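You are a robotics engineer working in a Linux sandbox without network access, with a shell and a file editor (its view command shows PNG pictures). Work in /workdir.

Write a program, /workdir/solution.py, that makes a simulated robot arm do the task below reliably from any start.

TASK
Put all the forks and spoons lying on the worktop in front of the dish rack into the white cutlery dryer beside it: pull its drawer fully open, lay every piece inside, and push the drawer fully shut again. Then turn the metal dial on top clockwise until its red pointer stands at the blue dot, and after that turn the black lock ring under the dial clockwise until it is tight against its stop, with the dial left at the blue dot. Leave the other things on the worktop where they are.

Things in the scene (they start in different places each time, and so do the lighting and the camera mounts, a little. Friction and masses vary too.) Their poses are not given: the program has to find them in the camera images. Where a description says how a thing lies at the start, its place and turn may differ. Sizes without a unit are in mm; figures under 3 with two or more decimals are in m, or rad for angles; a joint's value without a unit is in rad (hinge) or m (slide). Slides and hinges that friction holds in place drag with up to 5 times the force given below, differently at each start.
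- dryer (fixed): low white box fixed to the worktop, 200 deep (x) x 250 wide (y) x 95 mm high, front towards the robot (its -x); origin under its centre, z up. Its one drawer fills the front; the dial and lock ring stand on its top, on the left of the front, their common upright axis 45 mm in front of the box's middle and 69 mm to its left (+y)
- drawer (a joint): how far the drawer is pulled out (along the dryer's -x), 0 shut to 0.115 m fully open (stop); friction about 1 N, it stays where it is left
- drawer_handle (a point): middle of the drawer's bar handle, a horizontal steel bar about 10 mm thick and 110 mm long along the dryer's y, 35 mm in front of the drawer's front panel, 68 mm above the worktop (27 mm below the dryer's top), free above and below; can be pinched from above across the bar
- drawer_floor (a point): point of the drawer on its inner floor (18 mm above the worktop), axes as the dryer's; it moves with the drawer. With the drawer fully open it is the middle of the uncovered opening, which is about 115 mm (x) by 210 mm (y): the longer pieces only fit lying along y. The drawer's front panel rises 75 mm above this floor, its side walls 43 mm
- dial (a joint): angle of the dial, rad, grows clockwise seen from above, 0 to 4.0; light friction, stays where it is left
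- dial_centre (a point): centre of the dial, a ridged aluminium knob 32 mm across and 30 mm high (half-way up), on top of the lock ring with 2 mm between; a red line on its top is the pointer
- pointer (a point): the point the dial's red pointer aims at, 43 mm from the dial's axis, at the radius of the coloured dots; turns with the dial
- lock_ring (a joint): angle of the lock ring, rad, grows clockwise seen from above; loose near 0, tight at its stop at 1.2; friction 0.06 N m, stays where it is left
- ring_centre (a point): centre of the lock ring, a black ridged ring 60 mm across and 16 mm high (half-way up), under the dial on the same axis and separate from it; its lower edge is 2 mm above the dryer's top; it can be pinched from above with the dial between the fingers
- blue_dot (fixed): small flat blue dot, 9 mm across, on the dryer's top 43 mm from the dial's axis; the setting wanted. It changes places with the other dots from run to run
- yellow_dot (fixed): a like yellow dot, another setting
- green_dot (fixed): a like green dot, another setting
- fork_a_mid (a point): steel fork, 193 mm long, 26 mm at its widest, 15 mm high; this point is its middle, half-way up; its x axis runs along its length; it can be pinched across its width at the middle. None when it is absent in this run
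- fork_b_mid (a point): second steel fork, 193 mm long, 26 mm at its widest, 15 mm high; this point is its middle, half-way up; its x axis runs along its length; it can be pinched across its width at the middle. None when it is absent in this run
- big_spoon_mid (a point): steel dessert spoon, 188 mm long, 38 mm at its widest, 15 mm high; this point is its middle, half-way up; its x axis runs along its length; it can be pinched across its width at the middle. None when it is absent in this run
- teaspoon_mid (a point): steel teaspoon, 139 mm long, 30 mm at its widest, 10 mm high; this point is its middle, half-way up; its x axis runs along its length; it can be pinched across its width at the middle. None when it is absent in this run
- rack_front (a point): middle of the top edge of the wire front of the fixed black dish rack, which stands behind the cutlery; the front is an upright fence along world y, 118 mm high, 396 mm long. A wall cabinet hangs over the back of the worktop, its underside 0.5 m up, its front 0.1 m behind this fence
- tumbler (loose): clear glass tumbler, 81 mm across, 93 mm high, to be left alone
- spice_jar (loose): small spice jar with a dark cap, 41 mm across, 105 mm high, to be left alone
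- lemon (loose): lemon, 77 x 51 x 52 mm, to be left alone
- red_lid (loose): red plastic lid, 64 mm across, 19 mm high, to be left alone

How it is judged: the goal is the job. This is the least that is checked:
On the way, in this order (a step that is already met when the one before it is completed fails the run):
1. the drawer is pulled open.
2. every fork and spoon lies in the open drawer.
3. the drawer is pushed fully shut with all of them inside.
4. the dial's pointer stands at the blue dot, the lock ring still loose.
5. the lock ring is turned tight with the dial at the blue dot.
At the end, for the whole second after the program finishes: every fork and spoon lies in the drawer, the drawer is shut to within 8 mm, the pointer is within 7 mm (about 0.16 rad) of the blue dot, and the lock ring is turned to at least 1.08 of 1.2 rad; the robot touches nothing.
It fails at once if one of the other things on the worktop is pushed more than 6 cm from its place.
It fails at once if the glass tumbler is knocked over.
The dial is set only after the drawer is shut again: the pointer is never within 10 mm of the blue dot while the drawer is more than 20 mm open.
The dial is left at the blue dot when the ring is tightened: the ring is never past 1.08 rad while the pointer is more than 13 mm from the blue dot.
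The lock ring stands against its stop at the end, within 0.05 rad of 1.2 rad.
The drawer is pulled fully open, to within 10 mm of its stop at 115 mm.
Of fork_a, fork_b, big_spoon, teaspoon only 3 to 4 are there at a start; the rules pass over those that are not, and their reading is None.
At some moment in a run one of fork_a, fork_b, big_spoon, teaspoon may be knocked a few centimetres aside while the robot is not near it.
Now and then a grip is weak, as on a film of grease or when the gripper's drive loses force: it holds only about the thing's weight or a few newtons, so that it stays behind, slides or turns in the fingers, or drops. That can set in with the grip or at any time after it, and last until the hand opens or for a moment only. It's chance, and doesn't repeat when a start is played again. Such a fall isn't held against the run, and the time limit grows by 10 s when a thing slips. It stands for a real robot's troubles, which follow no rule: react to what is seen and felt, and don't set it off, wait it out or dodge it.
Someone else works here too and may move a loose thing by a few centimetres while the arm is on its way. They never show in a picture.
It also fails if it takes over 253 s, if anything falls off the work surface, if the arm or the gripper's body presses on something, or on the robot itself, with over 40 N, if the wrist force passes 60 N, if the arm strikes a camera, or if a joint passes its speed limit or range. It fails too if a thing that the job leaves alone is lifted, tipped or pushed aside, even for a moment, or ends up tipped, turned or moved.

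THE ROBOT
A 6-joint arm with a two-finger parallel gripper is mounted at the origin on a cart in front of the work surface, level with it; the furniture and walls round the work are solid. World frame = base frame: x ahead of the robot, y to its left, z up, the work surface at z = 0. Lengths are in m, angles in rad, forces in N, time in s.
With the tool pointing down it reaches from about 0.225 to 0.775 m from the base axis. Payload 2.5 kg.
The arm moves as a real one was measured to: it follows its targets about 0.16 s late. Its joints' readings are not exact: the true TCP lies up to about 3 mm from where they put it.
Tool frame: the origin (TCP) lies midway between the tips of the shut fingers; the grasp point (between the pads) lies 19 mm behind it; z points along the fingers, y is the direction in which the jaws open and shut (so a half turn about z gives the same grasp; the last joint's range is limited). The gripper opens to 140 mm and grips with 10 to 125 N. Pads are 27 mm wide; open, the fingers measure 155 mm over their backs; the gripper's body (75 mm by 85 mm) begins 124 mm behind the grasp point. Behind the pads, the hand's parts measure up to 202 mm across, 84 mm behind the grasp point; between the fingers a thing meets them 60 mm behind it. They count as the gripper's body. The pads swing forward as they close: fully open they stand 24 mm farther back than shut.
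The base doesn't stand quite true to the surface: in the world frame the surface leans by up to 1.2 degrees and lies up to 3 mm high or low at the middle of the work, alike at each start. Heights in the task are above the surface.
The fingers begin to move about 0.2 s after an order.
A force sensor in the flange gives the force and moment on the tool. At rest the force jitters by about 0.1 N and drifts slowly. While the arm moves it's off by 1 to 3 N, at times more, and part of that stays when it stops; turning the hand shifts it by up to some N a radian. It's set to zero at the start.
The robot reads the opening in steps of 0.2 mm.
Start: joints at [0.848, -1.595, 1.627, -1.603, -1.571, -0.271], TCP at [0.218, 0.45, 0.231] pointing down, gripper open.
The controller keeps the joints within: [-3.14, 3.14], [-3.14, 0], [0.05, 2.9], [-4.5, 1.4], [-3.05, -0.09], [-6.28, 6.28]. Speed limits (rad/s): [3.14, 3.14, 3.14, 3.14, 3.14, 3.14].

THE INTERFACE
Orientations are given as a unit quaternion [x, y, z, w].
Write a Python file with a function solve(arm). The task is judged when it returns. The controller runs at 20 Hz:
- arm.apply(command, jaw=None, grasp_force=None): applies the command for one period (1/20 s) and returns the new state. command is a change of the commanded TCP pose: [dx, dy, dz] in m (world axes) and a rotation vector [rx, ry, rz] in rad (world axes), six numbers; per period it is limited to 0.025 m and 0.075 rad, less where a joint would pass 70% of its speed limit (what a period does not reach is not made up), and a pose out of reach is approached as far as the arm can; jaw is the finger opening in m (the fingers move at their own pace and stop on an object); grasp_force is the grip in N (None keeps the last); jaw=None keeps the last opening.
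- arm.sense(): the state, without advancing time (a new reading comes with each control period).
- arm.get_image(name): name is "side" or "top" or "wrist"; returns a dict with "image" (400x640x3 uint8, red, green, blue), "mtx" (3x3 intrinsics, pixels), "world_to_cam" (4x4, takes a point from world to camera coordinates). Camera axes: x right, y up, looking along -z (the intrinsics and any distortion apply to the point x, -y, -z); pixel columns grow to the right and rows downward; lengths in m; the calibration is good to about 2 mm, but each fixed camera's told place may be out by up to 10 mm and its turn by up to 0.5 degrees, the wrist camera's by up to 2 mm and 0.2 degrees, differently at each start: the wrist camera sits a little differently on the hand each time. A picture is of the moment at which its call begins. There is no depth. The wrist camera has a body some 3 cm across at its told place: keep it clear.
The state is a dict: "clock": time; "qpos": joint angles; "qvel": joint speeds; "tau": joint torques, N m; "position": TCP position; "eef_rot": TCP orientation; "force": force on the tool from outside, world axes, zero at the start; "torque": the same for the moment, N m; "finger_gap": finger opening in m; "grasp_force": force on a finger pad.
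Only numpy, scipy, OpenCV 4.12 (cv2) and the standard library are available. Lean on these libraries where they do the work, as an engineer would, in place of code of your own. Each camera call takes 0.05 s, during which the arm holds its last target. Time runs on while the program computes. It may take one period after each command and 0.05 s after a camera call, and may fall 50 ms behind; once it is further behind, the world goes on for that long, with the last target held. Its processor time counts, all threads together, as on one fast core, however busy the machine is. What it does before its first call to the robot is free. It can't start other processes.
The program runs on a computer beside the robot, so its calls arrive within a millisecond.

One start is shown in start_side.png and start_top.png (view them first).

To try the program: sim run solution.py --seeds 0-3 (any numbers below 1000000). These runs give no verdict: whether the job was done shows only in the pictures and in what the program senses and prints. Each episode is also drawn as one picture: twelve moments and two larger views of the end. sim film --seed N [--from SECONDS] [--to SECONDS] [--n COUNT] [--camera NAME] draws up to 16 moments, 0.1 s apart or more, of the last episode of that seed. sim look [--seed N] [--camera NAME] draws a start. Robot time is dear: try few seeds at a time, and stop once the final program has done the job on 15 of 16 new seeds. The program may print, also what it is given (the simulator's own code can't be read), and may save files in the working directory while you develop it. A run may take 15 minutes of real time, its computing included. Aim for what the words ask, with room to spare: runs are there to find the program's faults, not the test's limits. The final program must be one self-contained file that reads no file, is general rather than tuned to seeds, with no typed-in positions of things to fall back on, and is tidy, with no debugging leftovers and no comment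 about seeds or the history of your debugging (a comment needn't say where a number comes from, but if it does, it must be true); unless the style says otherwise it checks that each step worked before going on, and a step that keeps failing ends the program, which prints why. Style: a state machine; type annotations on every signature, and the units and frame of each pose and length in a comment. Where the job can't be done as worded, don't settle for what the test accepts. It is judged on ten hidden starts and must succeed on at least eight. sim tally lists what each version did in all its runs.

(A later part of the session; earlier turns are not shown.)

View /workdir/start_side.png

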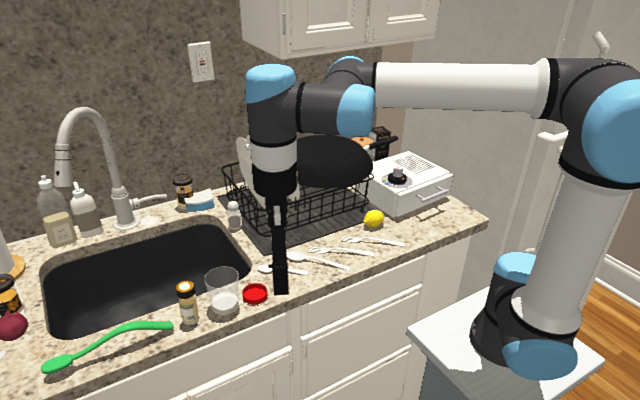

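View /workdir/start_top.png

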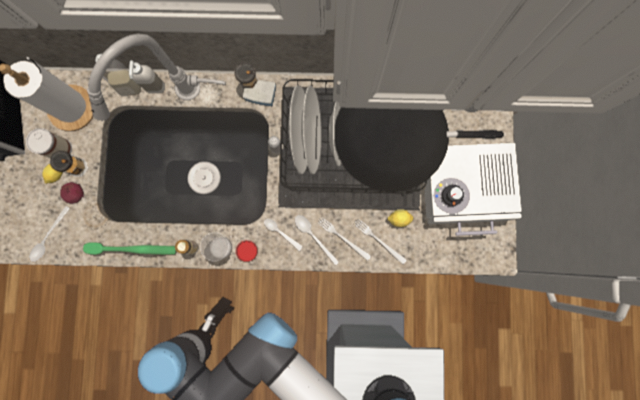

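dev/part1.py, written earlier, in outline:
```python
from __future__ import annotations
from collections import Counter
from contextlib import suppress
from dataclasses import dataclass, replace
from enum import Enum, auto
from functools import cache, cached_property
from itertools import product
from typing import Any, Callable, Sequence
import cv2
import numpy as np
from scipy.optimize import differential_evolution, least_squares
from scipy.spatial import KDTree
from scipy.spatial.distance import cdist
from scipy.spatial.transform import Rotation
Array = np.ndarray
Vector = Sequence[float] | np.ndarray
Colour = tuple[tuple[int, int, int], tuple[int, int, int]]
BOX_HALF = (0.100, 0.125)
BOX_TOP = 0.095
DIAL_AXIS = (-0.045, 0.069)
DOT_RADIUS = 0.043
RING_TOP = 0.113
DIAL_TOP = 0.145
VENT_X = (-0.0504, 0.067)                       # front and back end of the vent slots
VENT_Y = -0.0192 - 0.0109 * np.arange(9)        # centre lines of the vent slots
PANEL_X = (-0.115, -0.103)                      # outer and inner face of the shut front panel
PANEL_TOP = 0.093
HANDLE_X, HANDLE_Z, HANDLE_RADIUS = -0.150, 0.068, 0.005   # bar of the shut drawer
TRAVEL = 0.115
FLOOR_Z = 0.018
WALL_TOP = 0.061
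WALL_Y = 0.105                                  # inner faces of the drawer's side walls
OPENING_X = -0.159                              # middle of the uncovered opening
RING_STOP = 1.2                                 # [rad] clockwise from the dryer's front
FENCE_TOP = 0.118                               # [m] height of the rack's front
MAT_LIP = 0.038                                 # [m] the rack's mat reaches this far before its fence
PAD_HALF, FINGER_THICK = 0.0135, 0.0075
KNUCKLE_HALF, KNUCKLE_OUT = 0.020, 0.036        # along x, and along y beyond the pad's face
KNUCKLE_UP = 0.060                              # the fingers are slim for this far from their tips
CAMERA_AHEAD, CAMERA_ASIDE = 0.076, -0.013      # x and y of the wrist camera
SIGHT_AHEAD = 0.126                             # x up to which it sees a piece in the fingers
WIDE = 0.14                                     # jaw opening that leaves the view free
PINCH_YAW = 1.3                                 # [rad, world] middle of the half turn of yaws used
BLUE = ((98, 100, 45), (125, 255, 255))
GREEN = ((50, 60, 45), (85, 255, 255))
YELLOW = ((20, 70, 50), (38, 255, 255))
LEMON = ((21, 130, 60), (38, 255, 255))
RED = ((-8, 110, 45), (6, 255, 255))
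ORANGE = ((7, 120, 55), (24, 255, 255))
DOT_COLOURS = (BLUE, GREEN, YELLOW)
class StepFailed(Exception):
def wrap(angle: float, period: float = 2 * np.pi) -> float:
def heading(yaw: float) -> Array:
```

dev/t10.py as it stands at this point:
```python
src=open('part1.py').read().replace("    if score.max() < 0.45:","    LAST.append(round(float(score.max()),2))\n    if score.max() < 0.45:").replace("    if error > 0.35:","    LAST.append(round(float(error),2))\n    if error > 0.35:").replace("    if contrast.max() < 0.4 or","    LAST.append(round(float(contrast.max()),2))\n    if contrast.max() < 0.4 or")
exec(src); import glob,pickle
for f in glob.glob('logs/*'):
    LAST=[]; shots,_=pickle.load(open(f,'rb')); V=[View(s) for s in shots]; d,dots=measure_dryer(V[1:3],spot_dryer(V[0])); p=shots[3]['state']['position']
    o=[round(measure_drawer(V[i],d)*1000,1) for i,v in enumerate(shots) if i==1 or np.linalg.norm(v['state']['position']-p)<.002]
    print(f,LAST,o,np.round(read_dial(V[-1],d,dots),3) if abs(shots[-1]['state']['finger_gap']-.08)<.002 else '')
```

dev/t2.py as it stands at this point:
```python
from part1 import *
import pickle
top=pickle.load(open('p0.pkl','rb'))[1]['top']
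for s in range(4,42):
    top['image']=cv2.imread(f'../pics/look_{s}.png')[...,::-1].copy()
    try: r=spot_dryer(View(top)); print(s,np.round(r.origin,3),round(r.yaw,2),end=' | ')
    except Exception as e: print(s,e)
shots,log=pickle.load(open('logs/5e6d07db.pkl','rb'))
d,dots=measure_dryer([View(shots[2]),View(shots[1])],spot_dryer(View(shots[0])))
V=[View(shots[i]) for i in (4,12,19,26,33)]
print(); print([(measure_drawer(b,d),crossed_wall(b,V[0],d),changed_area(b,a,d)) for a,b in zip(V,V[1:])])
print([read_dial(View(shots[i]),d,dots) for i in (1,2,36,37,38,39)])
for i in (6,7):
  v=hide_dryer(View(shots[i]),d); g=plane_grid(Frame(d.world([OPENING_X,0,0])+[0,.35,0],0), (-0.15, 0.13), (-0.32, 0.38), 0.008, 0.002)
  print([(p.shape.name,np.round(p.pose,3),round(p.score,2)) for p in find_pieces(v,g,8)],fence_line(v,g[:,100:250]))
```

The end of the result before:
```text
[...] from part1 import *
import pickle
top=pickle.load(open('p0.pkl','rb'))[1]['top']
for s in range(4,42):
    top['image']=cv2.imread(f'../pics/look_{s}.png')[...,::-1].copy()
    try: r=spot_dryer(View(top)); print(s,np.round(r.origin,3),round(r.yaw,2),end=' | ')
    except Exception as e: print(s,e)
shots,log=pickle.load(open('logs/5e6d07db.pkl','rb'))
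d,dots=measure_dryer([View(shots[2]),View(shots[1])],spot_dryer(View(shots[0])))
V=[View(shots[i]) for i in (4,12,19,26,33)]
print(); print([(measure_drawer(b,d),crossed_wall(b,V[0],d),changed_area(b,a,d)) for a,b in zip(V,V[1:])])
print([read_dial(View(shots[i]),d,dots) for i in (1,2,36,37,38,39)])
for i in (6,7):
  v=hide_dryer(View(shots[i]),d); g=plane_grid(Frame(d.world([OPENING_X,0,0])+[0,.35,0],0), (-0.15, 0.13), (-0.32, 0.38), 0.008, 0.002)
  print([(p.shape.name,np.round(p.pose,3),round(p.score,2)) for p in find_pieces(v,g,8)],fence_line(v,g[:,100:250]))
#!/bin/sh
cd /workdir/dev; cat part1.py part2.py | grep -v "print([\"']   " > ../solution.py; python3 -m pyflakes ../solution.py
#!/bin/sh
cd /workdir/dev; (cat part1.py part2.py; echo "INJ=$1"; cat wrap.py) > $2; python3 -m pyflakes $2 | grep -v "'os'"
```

```bash
cd /workdir/dev && cat > t11.py <<'E'
from part1 import *
import pickle,glob
tiles=[]
for f in ['logs/75951170.pkl']+sorted(glob.glob('logs/*'))[:5]:
    shots,_=pickle.load(open(f,'rb')); top=View(shots[0])
    grid = plane_grid(Frame(np.zeros(3), 0.0), (0.2, 0.95), (-0.8, 0.8), BOX_TOP, 0.003)
    steel = top.sample(top.steel, grid)
    grey = np.exp(np.minimum(steel - np.percentile(steel, 98), 0.0))
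    tiles.append((grey*255).astype(np.uint8))
cv2.imwrite('m.png',np.vstack([np.hstack(tiles[i:i+2]) for i in (0,2,4)]))
E
python3 t11.py; ls logs | wc -l; python3 t10.py 2>&1 | tail -40; sed -n 325,396p part1.py
```

View /workdir/dev/m.png

```text
11
logs/414e26f9.pkl [0.22, 1.03, 0.84, 0.93, 0.93, 0.93, 0.93, 0.92, 0.9] [7.0, 113.8, 113.8, 113.8, 113.8, 113.8, -0.2] [0.006 1.22 ]
logs/7e73f14c.pkl [0.22, 0.89, 0.8, 0.92, 0.92, 0.92, 0.92, 0.92, 0.8] [10.8, 114.0, 114.0, 114.0, 114.0, 114.0, -0.2] [0.002 1.208]
logs/9052dde7.pkl [0.24, 1.18, 0.87, 0.91, 0.91, 0.91, 0.91, 0.8] [15.8, 114.3, 114.3, 114.3, 114.3, -0.2] [-0.012  1.211]
Traceback (most recent call last):
  File "/workdir/dev/t10.py", line 4, in <module>
    LAST=[]; shots,_=pickle.load(open(f,'rb')); V=[View(s) for s in shots]; d,dots=measure_dryer(V[1:3],spot_dryer(V[0])); p=shots[3]['state']['position']
                                                                                   ~~~~~~~~~~~~~^^^^^^^^^^^^^^^^^^^^^^^^^
  File "<string>", line 249, in measure_dryer
  File "<string>", line 193, in colour_patch
StepFailed: a coloured mark on the dryer is not to be seen
                             WALL_TOP - np.array([0.006, 0.010, 0.014]))
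        face = dryer.world(np.dstack([xs, np.full_like(xs, y), zs]))
        if np.count_nonzero(changes(view, before, face).all(axis=0)) >= 3:
            return y
    return None


def floor_grid(dryer: Frame) -> Array:
    """The open drawer's floor as points [m, world] 1 mm apart."""
    return plane_grid(dryer, (OPENING_X - 0.052, OPENING_X + 0.065), (-0.1, 0.1), FLOOR_Z, 0.001)


def changed_area(view: View, before: View, dryer: Frame) -> float:
    """Area [m^2] of the open drawer's floor that looks different now."""
    changed = changes(view, before, floor_grid(dryer)).astype(np.uint8)
    return np.count_nonzero(cv2.morphologyEx(changed, cv2.MORPH_OPEN, np.ones((2, 2)))) * 1e-6


def dial_centre(view: View, dryer: Frame, dots: Array) -> Array:
    """The dial's axis [m, dryer] as this view shows it, given the dots' mean place [m, dryer]."""
    grid = dial_grid(dryer, 0.052, BOX_TOP)
    seen = [colour_patch(view, grid, colour, 100).mean(axis=0) for colour in DOT_COLOURS]
    return DIAL_AXIS + (dryer.local(np.mean(seen, axis=0)) - dots)[:2]


def read_dial(view: View, dryer: Frame, dots: Array) -> tuple[float, float]:
    """The clockwise turn left to bring the pointer to the blue dot, and the ring's angle [rad].

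    `dots` is the mean place of the coloured dots [m, dryer].
    """
    centre = dial_centre(view, dryer, dots)

    def mark(colour: Colour, radius: float, z: float) -> Array:
        return dryer.local(colour_patch(view, dial_grid(dryer, radius, z), colour, 40))[:, :2] - centre

    def bearing(direction: Array) -> float:
        """Angle [rad] clockwise from the dryer's front, with the jump on the dial's blank side."""
        return float(wrap(np.arctan2(direction[1], -direction[0]) - 2.5) + 2.5)

    line = mark(RED, 0.019, DIAL_TOP)
    along = cv2.fitLine(line.astype(np.float32), cv2.DIST_L2, 0, 0, 0)[:2, 0]
    pointer = bearing(along * np.sign(along @ line.mean(axis=0)))
    return (bearing(mark(BLUE, 0.052, BOX_TOP).mean(axis=0)) - pointer,
            bearing(mark(ORANGE, 0.030, RING_TOP).mean(axis=0)))


# ---------------------------------------------------------------------------- seeing the cutlery

@dataclass(frozen=True)
class Shape:
    """Plan of a kind of cutlery."""

    name: str
    length: float                   # [m]
    height: float                   # [m]
    stations: tuple[float, ...]     # shares of the length, from the handle's end
    widths: tuple[float, ...]       # [mm] at the stations
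    arch: tuple[float, ...]         # [mm, piece frame] height of the outline at ARCH_STATIONS

    def girth(self, along: Array | float) -> Array:
        """Width [m] of the plan's convex hull at `along` [m, piece frame]."""
        widest = int(np.argmax(self.widths))
        corners = [1, widest, -2, -1]
        return np.interp(along / self.length + 0.5, np.take(self.stations, corners),
                         np.take(self.widths, corners)) / 1000

    @cached_property
    def outline(self) -> tuple[Array, Array]:
        """Points of the outline [m, piece frame] and its outward normals."""
        share = np.linspace(0.03, 0.97, 28)
        x = (share - 0.5) * self.length
        y = np.interp(share, self.stations, self.widths) / 2000
```

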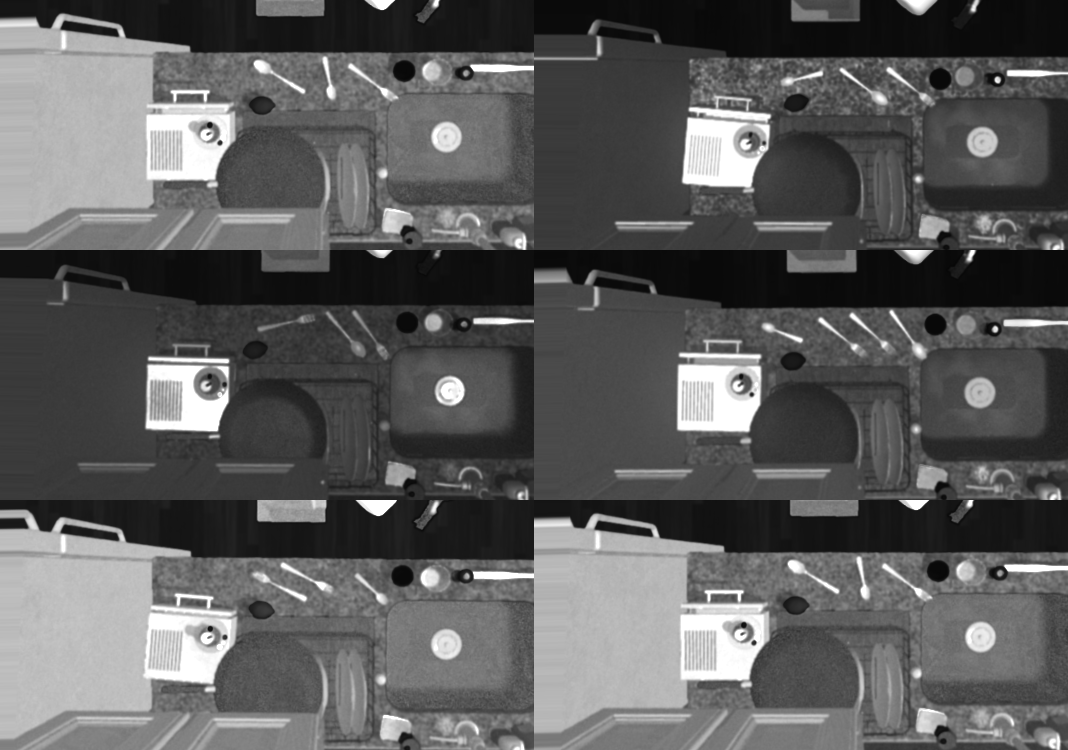

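```bash
cd /workdir/dev && cat > t12.py <<'E'
from part1 import *
import pickle,glob,time
def spot(top,mode):
    step, half = 0.003, (0.111, 0.135)
    grid = plane_grid(Frame(np.zeros(3), 0.0), (0.2, 0.95), (-0.8, 0.8), BOX_TOP, step)
    steel = top.sample(top.steel, grid)
    grey = np.exp(np.minimum(steel - np.percentile(steel, 98), 0.0)).astype(np.float32)
    def hp(a): return cv2.GaussianBlur(a,(0,0),1.5)-cv2.GaussianBlur(a,(0,0),mode)
    G=hp(grey)
    fits = []
    for yaw in np.radians(np.arange(-21, 22, 3)):
        patch = plane_grid(Frame(np.zeros(3), -yaw), (-half[0]-.012, half[0]+.012), (-half[1]-.006, half[1]+.006), 0, step)
        x, y = patch[..., 0], patch[..., 1]
        from_dial = np.hypot(x - DIAL_AXIS[0], y - DIAL_AXIS[1])
        vent = (x > VENT_X[0]) & (x < VENT_X[1]) & (y > VENT_Y[-1]) & (y < VENT_Y[0])
        beyond = (abs(x) > BOX_HALF[0]) | (abs(y) > BOX_HALF[1])
        look = np.select([from_dial < 0.032, vent, beyond],[0.45, 0.7, 0.35], 1.0).astype(np.float32)
        r=cv2.matchTemplate(G, hp(look), cv2.TM_CCOEFF_NORMED)
        _, sc, _, (column, row) = cv2.minMaxLoc(r)
        r[max(row-8,0):row+9,max(column-8,0):column+9]=0
        fits.append((sc, yaw, grid[row, column] + [half[0]+.012,half[1]+.006, -BOX_TOP],r.max()))
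    sc, yaw, origin,_ = max(fits,key=lambda f:f[0])
    return Frame(origin, yaw),sc,max(f[3] for f in fits)
for f in sorted(glob.glob('logs/*')):
    shots,_=pickle.load(open(f,'rb')); V=[View(s) for s in shots[:3]]
    old=spot_dryer(V[0]); out=[]
    new=[spot(V[0],m) for m in (4,8)]
    try: d,_=measure_dryer(V[1:3],new[0][0])
    except Exception as e: print(f,e); d=old
    print(f,np.round(d.origin,3),round(d.yaw,2),'old',np.round((old.origin-d.origin)[:2]*1e3),round(old.yaw-d.yaw,2),*[(np.round((n.origin-d.origin)[:2]*1e3),round(n.yaw-d.yaw,2),round(s,2),round(float(s2),2)) for n,s,s2 in new])
top=pickle.load(open('p0.pkl','rb'))[1]['top']
for s in range(4,42):
    top['image']=cv2.imread(f'../pics/look_{s}.png')[...,::-1].copy(); v=View(top)
    o=spot_dryer(v); n,a,b=spot(v,8); print(s,np.round(n.origin[:2],3),round(n.yaw,2),np.round((o.origin-n.origin)[:2]*1e3),round(a,2),round(float(b),2))
E
python3 t12.py 2>&1 | sed 's/np.float64//g; s/array//g'
```

```text
logs/292688ad.pkl [ 0.66  -0.235 -0.003] -0.1 old [2. 8.] -0.0 (([ 5., 11.]), (-0.0), 0.54, 0.44) (([ 2., 11.]), (-0.0), 0.54, 0.39)
logs/414e26f9.pkl [ 0.655 -0.249 -0.002] -0.04 old [-11.  10.] 0.04 (([-11.,  10.]), (0.04), 0.42, 0.37) (([-20.,  10.]), (0.09), 0.54, 0.36)
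logs/5e6d07db.pkl [ 0.643 -0.246 -0.002] -0.04 old [-2. -2.] 0.04 (([ 1., -2.]), (0.04), 0.7, 0.49) (([1., 1.]), (0.04), 0.73, 0.42)
logs/725fb431.pkl a coloured mark on the dryer is not to be seen
logs/725fb431.pkl [ 0.644 -0.26   0.   ] -0.1 old [0. 0.] 0.0 (([  84., -213.]), (0.1), 0.46, 0.4) (([-222., -204.]), (-0.05), 0.48, 0.42)
logs/75951170.pkl a coloured mark on the dryer is not to be seen
logs/75951170.pkl [ 0.638 -0.269  0.   ] 0.0 old [0. 0.] 0.0 (([  81., -201.]), (0.0), 0.43, 0.43) (([-228., -195.]), (-0.1), 0.49, 0.44)
logs/78ed8e5c.pkl [ 0.641 -0.244 -0.004] 0.02 old [-6. -1.] -0.02 (([-3., -1.]), (-0.02), 0.52, 0.5) (([-6.,  2.]), (0.03), 0.54, 0.48)
logs/7e73f14c.pkl [ 0.643 -0.241 -0.002] -0.06 old [4. 5.] 0.0 (([7., 5.]), (0.0), 0.52, 0.4) (([7., 5.]), (0.0), 0.53, 0.42)
logs/84eccd5c.pkl [ 0.663 -0.241 -0.003] -0.01 old [ -1. -10.] 0.01 (([-1., -7.]), (0.01), 0.42, 0.38) (([-7., -7.]), (0.06), 0.5, 0.42)
logs/9052dde7.pkl [ 0.658 -0.25  -0.005] -0.08 old [-5. 11.] 0.03 (([-2., 11.]), (0.03), 0.45, 0.39) (([-5., 11.]), (0.03), 0.5, 0.41)
logs/a33b9173.pkl [ 0.632 -0.23  -0.002] -0.08 old [-3.  9.] 0.02 (([-3., 12.]), (0.02), 0.55, 0.48) (([-3., 12.]), (0.02), 0.55, 0.45)
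logs/f447620b.pkl [ 0.627 -0.243 -0.004] -0.11 old [-13.   4.] 0.0 (([-13.,   4.]), (0.0), 0.57, 0.39) (([-13.,   4.]), (0.0), 0.61, 0.41)
4 [ 0.662 -0.212] -0.05 [-3.  0.] 0.55 0.41
5 [ 0.62  -0.206] 0.0 [-3.  0.] 0.53 0.47
6 [ 0.659 -0.218] -0.05 [-3. -3.] 0.7 0.39
7 [ 0.689 -0.188] 0.05 [ 9. -3.] 0.52 0.39
8 [ 0.638 -0.203] 0.16 [-6. -3.] 0.65 0.39
9 [ 0.668 -0.239] 0.05 [-3. -3.] 0.58 0.43
10 [ 0.674 -0.194] 0.1 [ 6. -3.] 0.53 0.41
11 [ 0.617 -0.23 ] -0.1 [-3.  0.] 0.61 0.41
12 [ 0.632 -0.197] -0.1 [ 0. -3.] 0.52 0.42
13 [ 0.683 -0.233] -0.05 [-3. -3.] 0.51 0.41
14 [ 0.665 -0.227] 0.1 [-3.  0.] 0.59 0.42
15 [ 0.683 -0.227] -0.1 [-3.  0.] 0.55 0.39
16 [ 0.674 -0.218] 0.1 [15. -3.] 0.47 0.45
17 [ 0.689 -0.236] 0.0 [0. 0.] 0.53 0.37
18 [ 0.644 -0.218] 0.0 [ 6. -3.] 0.57 0.43
19 [ 0.647 -0.2  ] 0.05 [ 9. -3.] 0.54 0.38
20 [ 0.674 -0.197] 0.1 [12. -6.] 0.55 0.42
21 [ 0.626 -0.2  ] -0.1 [ 3. -3.] 0.65 0.42
22 [ 0.626 -0.221] 0.05 [ 0. -3.] 0.52 0.45
23 [ 0.728 -0.425] -0.05 [-78. 204.] 0.46 0.43
24 [ 0.644 -0.242] 0.0 [-3.  0.] 0.76 0.47
25 [ 0.629 -0.215] 0.0 [ 9. -3.] 0.64 0.38
26 [ 0.647 -0.221] 0.05 [0. 0.] 0.61 0.43
27 [ 0.632 -0.2  ] -0.05 [-3.  0.] 0.65 0.4
28 [ 0.695 -0.188] -0.05 [-3. -3.] 0.53 0.39
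29 [ 0.614 -0.221] 0.0 [0. 0.] 0.51 0.42
30 [ 0.644 -0.224] 0.0 [ 3. -3.] 0.61 0.39
31 [ 0.674 -0.215] 0.0 [-6. -3.] 0.54 0.41
32 [ 0.662 -0.203] 0.0 [ 0. -3.] 0.6 0.39
33 [ 0.653 -0.233] -0.05 [ 0. -3.] 0.58 0.42
34 [ 0.635 -0.209] 0.05 [0. 0.] 0.59 0.46
35 [ 0.629 -0.218] 0.1 [12.  0.] 0.59 0.43
36 [ 0.632 -0.236] 0.0 [-3.  0.] 0.64 0.43
37 [ 0.611 -0.224] 0.05 [-3. -3.] 0.68 0.38
38 [ 0.605 -0.236] 0.05 [6. 0.] 0.63 0.39
39 [ 0.674 -0.23 ] 0.0 [-3.  0.] 0.56 0.45
40 [ 0.644 -0.242] -0.1 [3. 0.] 0.53 0.39
41 [ 0.65  -0.218] 0.1 [ 0. -3.] 0.61 0.4
```

```bash
cd /workdir/dev && cat > t12.py <<'E'
from part1 import *
import pickle,glob,time
def spot(top,mode):
    step=0.002
    xr,yr=((-0.111,0.111),(-0.123,0.135)) if mode==0 else ((-0.096,0.096),(-0.121,0.121))
    grid = plane_grid(Frame(np.zeros(3), 0.0), (0.2, 0.95), (-0.8, 0.8), BOX_TOP, step)
    steel = top.sample(top.steel, grid)
    grey = np.exp(np.minimum(steel - np.percentile(steel, 98), 0.0)).astype(np.float32)
    if mode==2: grey=top.sample(top.image[...,1].astype(np.float32),grid)
    fits = []
    for yaw in np.radians(np.arange(-21, 22, 3)):
        patch = plane_grid(Frame(np.zeros(3), -yaw), xr,yr, 0, step)
        x, y = patch[..., 0], patch[..., 1]
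        from_dial = np.hypot(x - DIAL_AXIS[0], y - DIAL_AXIS[1])
        vent = (x > VENT_X[0]) & (x < VENT_X[1]) & (abs(y[...,None]-VENT_Y).min(axis=2)<0.0028)
        beyond = (abs(x) > BOX_HALF[0]) | (y > BOX_HALF[1])
        look = np.select([from_dial < 0.032, from_dial < 0.051, vent, beyond],[0.35,0.75, 0.45, 0.35], 1.0).astype(np.float32)
        look=cv2.GaussianBlur(look,(0,0),0.8)
        r=-np.sqrt(cv2.matchTemplate(grey, look, cv2.TM_SQDIFF)/look.size) if mode==0 else cv2.matchTemplate(grey, look, cv2.TM_CCOEFF_NORMED)
        _, sc, _, (column, row) = cv2.minMaxLoc(r)
        fits.append((sc, yaw, grid[row, column] + [-xr[0],-yr[0], -BOX_TOP],r,row,column))
    sc, yaw, origin,_,row,column = max(fits,key=lambda f:f[0])
    R=np.max([f[3] for f in fits],axis=0); R[max(row-12,0):row+13,max(column-12,0):column+13]=-9
    return Frame(origin, yaw),sc,R.max()
for f in sorted(glob.glob('logs/*')):
    shots,_=pickle.load(open(f,'rb')); V=[View(s) for s in shots[:3]]
    old=spot_dryer(V[0]); out=[]
    t=time.time();new=[spot(V[0],m) for m in (0,1,2)]; t=time.time()-t
    try: d,_=measure_dryer(V[1:3],new[0][0])
    except Exception as e: print(f,e); d=old
    print(f[5:13],np.round(d.origin[:2],3),round(d.yaw,2),'old',np.round((old.origin-d.origin)[:2]*1e3),*[(np.round((n.origin-d.origin)[:2]*1e3),round(n.yaw-d.yaw,2),round(s,2),round(float(s2),2)) for n,s,s2 in new],round(t,1))
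top=pickle.load(open('p0.pkl','rb'))[1]['top']
for s in range(4,42):
    top['image']=cv2.imread(f'../pics/look_{s}.png')[...,::-1].copy(); v=View(top)
    o=spot_dryer(v); print(s,*[(np.round((n.origin-o.origin)[:2]*1e3),round(n.yaw-o.yaw,2),round(s,2),round(float(s2),2)) for n,s,s2 in [spot(v,m) for m in (0,1,2)]])
E
python3 t12.py 2>&1 | sed 's/np.float64//g; s/array//g; s/[()]//g'
```

```text
292688ad [ 0.661 -0.235] -0.1 old [1. 8.] [0., 8.], -0.0, -0.25, -0.28 [-345.,  374.], 0.05, 0.44, 0.43 [169., 586.], 0.16, 0.53, 0.47 0.3
414e26f9 [ 0.655 -0.249] -0.04 old [-11.  10.] [-12.,   8.], 0.04, -0.21, -0.28 [-13.,   8.], 0.04, 0.7, 0.46 [-13.,   8.], 0.04, 0.66, 0.53 0.3
5e6d07db [ 0.643 -0.246] -0.04 old [-2. -2.] [-0., -1.], 0.04, -0.18, -0.25 [ 1., -1.], 0.04, 0.62, 0.44 [ 1., -1.], 0.04, 0.67, 0.54 0.2
725fb431 [ 0.652 -0.24 ] -0.08 old [ -8. -20.] [ -9., -23.], -0.03, -0.22, -0.24 [-130., -139.], 0.13, 0.57, 0.52 [-10., -23.], -0.03, 0.55, 0.53 0.2
logs/75951170.pkl a coloured mark on the dryer is not to be seen
75951170 [ 0.638 -0.269] 0.0 old [0. 0.] [ 1., -4.], 0.0, -0.23, -0.23 [-136., -120.], -0.1, 0.55, 0.53 [ 2., 18.], 0.0, 0.56, 0.55 0.2
78ed8e5c [ 0.641 -0.244] 0.02 old [-6. -1.] [-6., -1.], -0.02, -0.23, -0.26 [-7., -1.], -0.02, 0.53, 0.44 [-5., -1.], 0.03, 0.6, 0.55 0.2
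7e73f14c [ 0.643 -0.241] -0.06 old [4. 5.] [4., 6.], 0.0, -0.21, -0.25 [3., 6.], 0.0, 0.6, 0.46 [5., 6.], 0.0, 0.61, 0.52 0.2
84eccd5c [ 0.663 -0.241] -0.01 old [ -1. -10.] [-2., -8.], 0.01, -0.22, -0.24 [155.,  48.], -0.09, 0.54, 0.54 [-3., -8.], 0.01, 0.57, 0.55 0.2
9052dde7 [ 0.658 -0.25 ] -0.08 old [-5. 11.] [-5.,  9.], 0.03, -0.24, -0.27 [-4.,  9.], 0.03, 0.62, 0.44 [-2.,  9.], 0.03, 0.57, 0.56 0.2
a33b9173 [ 0.632 -0.23 ] -0.08 old [-3.  9.] [-3.,  9.], 0.02, -0.25, -0.27 [-6., 11.], -0.03, 0.48, 0.45 [200., 579.], 0.13, 0.54, 0.52 0.2
f447620b [ 0.627 -0.243] -0.11 old [-13.   4.] [-14.,   4.], 0.0, -0.19, -0.26 [-15.,   4.], 0.0, 0.72, 0.47 [-15.,   4.], 0.0, 0.68, 0.54 0.2
4 [ 2., -1.], 0.0, -0.24, -0.28 [-337.,  365.], 0.0, 0.44, 0.44 [161., 587.], 0.1, 0.55, 0.52
5 [ 0., -1.], 0.0, -0.24, -0.28 [1., 1.], -0.05, 0.53, 0.4 [1., 1.], -0.05, 0.62, 0.54
6 [-1.,  2.], 0.0, -0.19, -0.26 [-2.,  2.], 0.0, 0.58, 0.47 [-0.,  2.], 0.0, 0.65, 0.54
7 [1., 0.], 0.0, -0.28, -0.3 [-330., -486.], 0.42, 0.48, 0.44 [156., 580.], 0.0, 0.54, 0.5
8 [1., 1.], 0.0, -0.25, -0.32 [14.,  3.], 0.0, 0.57, 0.41 [196., 577.], -0.05, 0.55, 0.54
9 [0., 1.], 0.0, -0.22, -0.27 [1., 1.], 0.0, 0.55, 0.43 [1., 1.], 0.0, 0.57, 0.56
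10 [1., 0.], 0.0, -0.25, -0.28 [4., 0.], -0.05, 0.58, 0.45 [4., 0.], -0.05, 0.52, 0.51
11 [ 1., -1.], 0.0, -0.18, -0.26 [-0., -1.], 0.0, 0.73, 0.47 [-0., -1.], 0.0, 0.69, 0.54
12 [-3.,  1.], 0.05, -0.27, -0.28 [-320., -465.], 0.47, 0.49, 0.44 [212., 555.], 0.05, 0.55, 0.51
13 [1., 1.], 0.0, -0.21, -0.24 [-2.,  1.], 0.0, 0.62, 0.46 [-2.,  1.], 0.0, 0.63, 0.51
14 [ 1., -2.], 0.0, -0.22, -0.26 [ 2., -2.], 0.0, 0.66, 0.45 [ 2., -2.], 0.0, 0.63, 0.51
15 [1., 0.], 0.0, -0.24, -0.28 [-0.,  0.], 0.0, 0.45, 0.45 [162., 582.], 0.16, 0.53, 0.47
16 [0., 0.], 0.0, -0.28, -0.3 [-347.,  368.], -0.05, 0.43, 0.41 [157., 572.], 0.05, 0.54, 0.51
17 [ 2., -1.], 0.0, -0.19, -0.27 [ 1., -3.], 0.0, 0.73, 0.49 [ 1., -3.], 0.0, 0.7, 0.53
18 [-1.,  0.], 0.0, -0.23, -0.28 [-0.,  0.], 0.0, 0.6, 0.46 [2., 0.], 0.0, 0.57, 0.53
19 [1., 0.], 0.0, -0.25, -0.27 [-0.,  0.], 0.0, 0.52, 0.44 [-0.,  0.], 0.0, 0.53, 0.52
20 [-1.,  2.], 0.0, -0.23, -0.25 [152.,  60.], -0.1, 0.54, 0.51 [152.,  50.], -0.16, 0.55, 0.52
21 [-4.,  2.], 0.05, -0.25, -0.29 [-333., -460.], 0.52, 0.49, 0.44 [199., 564.], 0.1, 0.52, 0.5
22 [-1.,  1.], 0.0, -0.24, -0.27 [2., 1.], 0.05, 0.49, 0.44 [200., 571.], -0.05, 0.55, 0.55
23 [1., 6.], 0.05, -0.22, -0.24 [-126., -116.], 0.05, 0.57, 0.54 [4., 6.], 0.0, 0.53, 0.53
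24 [ 0., -1.], 0.0, -0.16, -0.25 [ 1., -1.], 0.0, 0.71, 0.43 [ 1., -1.], 0.0, 0.76, 0.55
25 [-1.,  3.], 0.0, -0.21, -0.26 [-2.,  3.], 0.0, 0.69, 0.46 [-2.,  3.], 0.0, 0.68, 0.53
26 [0., 0.], 0.0, -0.2, -0.23 [1., 0.], 0.0, 0.64, 0.47 [1., 0.], 0.0, 0.67, 0.54
27 [0., 1.], 0.0, -0.2, -0.27 [-1.,  1.], -0.05, 0.67, 0.43 [1., 1.], 0.0, 0.67, 0.52
28 [1., 0.], 0.0, -0.29, -0.3 [-358.,  356.], 0.0, 0.46, 0.44 [146., 576.], 0.1, 0.53, 0.52
29 [ 1., -2.], -0.05, -0.22, -0.26 [ 2., -2.], -0.05, 0.71, 0.46 [ 4., -2.], -0.05, 0.68, 0.57
30 [0., 0.], 0.0, -0.2, -0.25 [-1.,  0.], 0.0, 0.6, 0.44 [1., 0.], 0.0, 0.63, 0.52
31 [1., 1.], 0.0, -0.24, -0.3 [-318., -455.], 0.37, 0.47, 0.44 [2., 1.], 0.0, 0.54, 0.53
32 [-1.,  1.], 0.0, -0.27, -0.31 [-320., -471.], 0.37, 0.44, 0.44 [176., 575.], -0.05, 0.55, 0.48
33 [-2.,  1.], 0.0, -0.23, -0.26 [-3.,  1.], 0.0, 0.51, 0.48 [-1.,  1.], 0.0, 0.56, 0.53
34 [-2.,  0.], 0.0, -0.19, -0.25 [-3.,  0.], 0.05, 0.6, 0.44 [-3., -2.], 0.0, 0.72, 0.51
35 [-2., -1.], 0.0, -0.22, -0.27 [-1., -1.], 0.0, 0.63, 0.42 [-1., -1.], 0.0, 0.66, 0.54
36 [ 0., -1.], 0.0, -0.19, -0.27 [ 1., -1.], 0.0, 0.59, 0.42 [ 1., -1.], 0.0, 0.7, 0.54
37 [-1.,  2.], 0.0, -0.23, -0.3 [10.,  2.], 0.05, 0.58, 0.43 [10.,  2.], 0.05, 0.63, 0.57
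38 [ 0., -1.], 0.0, -0.18, -0.23 [-3., -1.], 0.0, 0.72, 0.43 [-3., -3.], 0.05, 0.75, 0.55
39 [ 0., -1.], 0.0, -0.23, -0.27 [-1., -1.], -0.05, 0.48, 0.42 [-1., -1.], -0.05, 0.57, 0.55
40 [ 0., -1.], 0.0, -0.23, -0.27 [ 1., -1.], 0.0, 0.53, 0.48 [ 1., -1.], 0.0, 0.56, 0.55
41 [-1.,  0.], 0.0, -0.23, -0.28 [162., 770.], -0.31, 0.44, 0.44 [166., 580.], -0.16, 0.54, 0.51
```

```bash
cd /workdir/dev && cat > t12.py <<'E'
from part1 import *
import pickle,glob,time
def spot(top,mode):
    step=0.002
    xr,yr=[((-0.075,0.09),(-0.12,0.0)),((-0.075,0.09),(-0.12,0.0)),((-0.09,0.08),(-0.12,0.11))][mode]
    grid = plane_grid(Frame(np.zeros(3), 0.0), (0.2, 0.95), (-0.8, 0.8), BOX_TOP, step)
    grey=top.sample(top.image[...,1].astype(np.float32),grid)
    hp=(lambda a:a) if mode==0 else (lambda a:a-cv2.GaussianBlur(a,(0,0),3))
    grey=hp(grey)
    fits = []
    for yaw in np.radians(np.arange(-21, 22, 1.5)):
        patch = plane_grid(Frame(np.zeros(3), -yaw), xr,yr, 0, step)
        x, y = patch[..., 0], patch[..., 1]
        from_dial = np.hypot(x - DIAL_AXIS[0], y - DIAL_AXIS[1])
        vent = (x > VENT_X[0]) & (x < VENT_X[1]) & (abs(y[...,None]-VENT_Y).min(axis=2)<0.0028)
        look = np.select([from_dial < 0.032, vent],[0.35,0.35], 1.0).astype(np.float32)
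        look=hp(cv2.GaussianBlur(look,(0,0),0.8))
        r=cv2.matchTemplate(grey, look, cv2.TM_CCOEFF_NORMED)
        _, sc, _, (column, row) = cv2.minMaxLoc(r)
        fits.append((sc, yaw, grid[row, column] + [-xr[0],-yr[0], -BOX_TOP],r,row,column))
    sc, yaw, origin,_,row,column = max(fits,key=lambda f:f[0])
    R=np.max([f[3] for f in fits],axis=0); R[max(row-25,0):row+26,max(column-25,0):column+26]=-9
    return Frame(origin, yaw),sc,R.max()
for f in sorted(glob.glob('logs/*')):
    shots,_=pickle.load(open(f,'rb')); V=[View(s) for s in shots[:3]]
    old=spot_dryer(V[0]); out=[]
    t=time.time();new=[spot(V[0],m) for m in (0,1,2)]; t=time.time()-t
    try: d,_=measure_dryer(V[1:3],new[0][0])
    except Exception as e: print(f,e); d=old
    print(f[5:13],np.round(d.origin[:2],3),round(d.yaw,2),'old',np.round((old.origin-d.origin)[:2]*1e3),*[(np.round((n.origin-d.origin)[:2]*1e3),round(n.yaw-d.yaw,2),round(s,2),round(float(s2),2)) for n,s,s2 in new],round(t,1))
top=pickle.load(open('p0.pkl','rb'))[1]['top']
for s in range(4,42):
    top['image']=cv2.imread(f'../pics/look_{s}.png')[...,::-1].copy(); v=View(top)
    o=spot_dryer(v); print(s,*[(np.round((n.origin-o.origin)[:2]*1e3),round(n.yaw-o.yaw,2),round(s,2),round(float(s2),2)) for n,s,s2 in [spot(v,m) for m in (0,1,2)]])
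E
python3 t12.py 2>&1 | sed 's/np.float64//g; s/array//g; s/[()]//g'
```

```text
292688ad [ 0.661 -0.235] -0.1 old [1. 8.] [0., 9.], 0.02, 0.89, 0.55 [0., 9.], 0.02, 0.87, 0.48 [1., 9.], 0.02, 0.72, 0.32 0.4
414e26f9 [ 0.655 -0.249] -0.04 old [-11.  10.] [-12.,   9.], 0.01, 0.94, 0.54 [-12.,   9.], 0.01, 0.9, 0.5 [-11.,   9.], 0.01, 0.75, 0.38 0.4
5e6d07db [ 0.643 -0.246] -0.04 old [-2. -2.] [ 4., -2.], 0.01, 0.93, 0.55 [ 2., -2.], 0.01, 0.87, 0.48 [ 3., -2.], 0.01, 0.77, 0.4 0.3
725fb431 [ 0.649 -0.239] -0.09 old [ -5. -21.] [-2., -3.], 0.01, 0.91, 0.54 [-2., -3.], 0.01, 0.87, 0.53 [-1., -3.], 0.01, 0.72, 0.4 0.3
75951170 [ 0.652 -0.233] 0.01 old [-14. -36.] [-11.,  -7.], -0.01, 0.91, 0.54 [-11.,  -7.], -0.01, 0.86, 0.52 [-10.,  -7.], -0.01, 0.71, 0.39 0.3
78ed8e5c [ 0.641 -0.244] 0.02 old [-6. -1.] [-2., -0.], 0.0, 0.87, 0.55 [-4., 10.], 0.0, 0.78, 0.48 [-5., -2.], 0.0, 0.67, 0.37 0.3
7e73f14c [ 0.643 -0.241] -0.06 old [4. 5.] [8., 5.], 0.0, 0.92, 0.55 [8., 5.], 0.0, 0.89, 0.51 [7., 5.], 0.0, 0.76, 0.4 0.3
84eccd5c [ 0.663 -0.241] -0.01 old [ -1. -10.] [-0., -9.], 0.04, 0.92, 0.53 [-2., -9.], 0.04, 0.84, 0.5 [ 1., -9.], 0.04, 0.7, 0.37 0.3
9052dde7 [ 0.658 -0.25 ] -0.08 old [-5. 11.] [-3., 10.], 0.0, 0.89, 0.55 [-3., 10.], 0.0, 0.86, 0.51 [-2., 10.], 0.0, 0.69, 0.37 0.3
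a33b9173 [ 0.632 -0.23 ] -0.08 old [-3.  9.] [-3., 10.], -0.0, 0.91, 0.55 [-3., 10.], -0.0, 0.87, 0.52 [-2., 10.], -0.0, 0.72, 0.41 0.3
f447620b [ 0.627 -0.243] -0.11 old [-13.   4.] [-14.,   5.], 0.0, 0.87, 0.55 [-18.,   5.], 0.03, 0.83, 0.55 [-9.,  3.], 0.03, 0.66, 0.39 0.4
4 [2., 0.], 0.0, 0.93, 0.55 [2., 0.], 0.0, 0.89, 0.47 [3., 0.], 0.0, 0.74, 0.35
5 [4., 0.], -0.03, 0.89, 0.55 [4., 0.], -0.03, 0.81, 0.49 [5., 0.], -0.03, 0.67, 0.38
6 [1., 3.], 0.0, 0.9, 0.55 [-1.,  3.], 0.0, 0.81, 0.5 [-0.,  3.], 0.0, 0.68, 0.4
7 [ 1., -1.], 0.03, 0.85, 0.55 [ 3., -1.], 0.03, 0.78, 0.52 [ 4., -1.], 0.03, 0.66, 0.36
8 [13.,  2.], 0.0, 0.78, 0.55 [13.,  2.], 0.0, 0.82, 0.48 [16.,  2.], 0.0, 0.67, 0.37
9 [4., 2.], 0.0, 0.89, 0.56 [4., 2.], 0.0, 0.84, 0.5 [3., 2.], 0.0, 0.69, 0.38
10 [5., 1.], -0.05, 0.83, 0.55 [5., 1.], -0.05, 0.76, 0.44 [6., 1.], -0.05, 0.58, 0.32
11 [-1.,  0.], 0.0, 0.87, 0.55 [-3.,  0.], 0.0, 0.83, 0.56 [ 4., -2.], 0.03, 0.66, 0.4
12 [-1.,  2.], 0.03, 0.82, 0.54 [-1.,  2.], 0.03, 0.81, 0.48 [-0.,  2.], 0.0, 0.62, 0.36
13 [3., 2.], 0.0, 0.86, 0.55 [1., 2.], 0.0, 0.77, 0.5 [-0.,  2.], 0.0, 0.67, 0.39
14 [ 5., -1.], 0.0, 0.85, 0.55 [ 5., -1.], 0.0, 0.88, 0.49 [ 4., -1.], 0.0, 0.73, 0.36
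15 [ 3., -1.], 0.03, 0.88, 0.55 [ 3., -1.], 0.03, 0.83, 0.48 [ 4., -1.], 0.03, 0.72, 0.33
16 [-2., -1.], -0.03, 0.84, 0.56 [ 2., -1.], -0.03, 0.81, 0.43 [ 3., -1.], -0.03, 0.67, 0.31
17 [ 4., -2.], -0.03, 0.92, 0.54 [ 2., -2.], -0.03, 0.85, 0.49 [ 3., -2.], 0.0, 0.73, 0.37
18 [1., 1.], -0.03, 0.87, 0.56 [1., 1.], -0.03, 0.82, 0.52 [2., 1.], -0.03, 0.64, 0.39
19 [1., 1.], -0.03, 0.84, 0.55 [ 5., -1.], 0.0, 0.77, 0.5 [ 4., -1.], 0.0, 0.66, 0.36
20 [-1.,  3.], 0.03, 0.91, 0.53 [-1.,  3.], 0.03, 0.85, 0.49 [-0.,  3.], 0.03, 0.68, 0.37
21 [6., 1.], 0.05, 0.77, 0.55 [8., 1.], 0.05, 0.84, 0.5 [7., 1.], 0.05, 0.66, 0.34
22 [3., 2.], 0.03, 0.9, 0.54 [3., 2.], 0.03, 0.84, 0.49 [4., 2.], 0.03, 0.67, 0.35
23 [ 5., 27.], 0.05, 0.87, 0.54 [ 5., 27.], 0.05, 0.83, 0.48 [ 6., 27.], 0.05, 0.62, 0.35
24 [ 4., -2.], 0.0, 0.91, 0.55 [ 4., -2.], 0.0, 0.83, 0.53 [ 3., -2.], 0.0, 0.77, 0.44
25 [1., 2.], 0.0, 0.85, 0.54 [1., 2.], 0.0, 0.8, 0.5 [2., 2.], 0.0, 0.64, 0.38
26 [4., 1.], 0.0, 0.91, 0.55 [4., 1.], 0.0, 0.88, 0.49 [3., 1.], 0.0, 0.73, 0.39
27 [2., 0.], 0.0, 0.83, 0.55 [2., 0.], 0.0, 0.78, 0.47 [3., 0.], 0.0, 0.66, 0.36
28 [1., 1.], 0.0, 0.89, 0.55 [3., 1.], 0.0, 0.84, 0.48 [4., 1.], 0.0, 0.7, 0.33
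29 [ 3., -1.], -0.05, 0.85, 0.55 [ 3., -1.], -0.05, 0.76, 0.53 [ 8., -3.], -0.03, 0.66, 0.39
30 [2., 1.], 0.0, 0.93, 0.54 [2., 1.], 0.0, 0.88, 0.51 [1., 1.], 0.0, 0.71, 0.4
31 [3., 2.], 0.0, 0.86, 0.56 [ 1., 12.], 0.0, 0.73, 0.41 [2., 2.], 0.0, 0.55, 0.29
32 [13.,  0.], -0.03, 0.77, 0.55 [21.,  0.], -0.03, 0.8, 0.46 [24.,  0.], -0.03, 0.66, 0.35
33 [-2.,  2.], 0.03, 0.92, 0.55 [-2.,  2.], 0.03, 0.87, 0.5 [-1.,  2.], 0.03, 0.71, 0.37
34 [ 0., -1.], 0.0, 0.92, 0.55 [ 0., -1.], 0.0, 0.9, 0.53 [-1., -1.], 0.0, 0.79, 0.43
35 [2., 0.], -0.03, 0.86, 0.54 [4., 0.], -0.03, 0.87, 0.51 [3., 0.], -0.03, 0.7, 0.39
36 [ 2., -2.], 0.0, 0.91, 0.55 [ 2., -2.], 0.0, 0.85, 0.53 [ 3., -2.], 0.0, 0.75, 0.42
37 [13.,  3.], 0.03, 0.87, 0.56 [13.,  3.], 0.03, 0.77, 0.51 [12.,  3.], 0.03, 0.61, 0.41
38 [ 0., -2.], 0.03, 0.92, 0.53 [ 0., -2.], 0.03, 0.86, 0.52 [-1., -2.], 0.03, 0.78, 0.44
39 [ 4., -2.], -0.03, 0.91, 0.55 [ 4., -2.], -0.03, 0.85, 0.49 [ 5., -2.], -0.03, 0.72, 0.35
40 [ 2., -2.], 0.0, 0.84, 0.55 [ 2., -2.], 0.0, 0.84, 0.49 [ 3., -2.], 0.0, 0.73, 0.37
41 [7., 1.], 0.03, 0.71, 0.54 [21.,  3.], 0.03, 0.79, 0.48 [22.,  3.], 0.03, 0.68, 0.38
```

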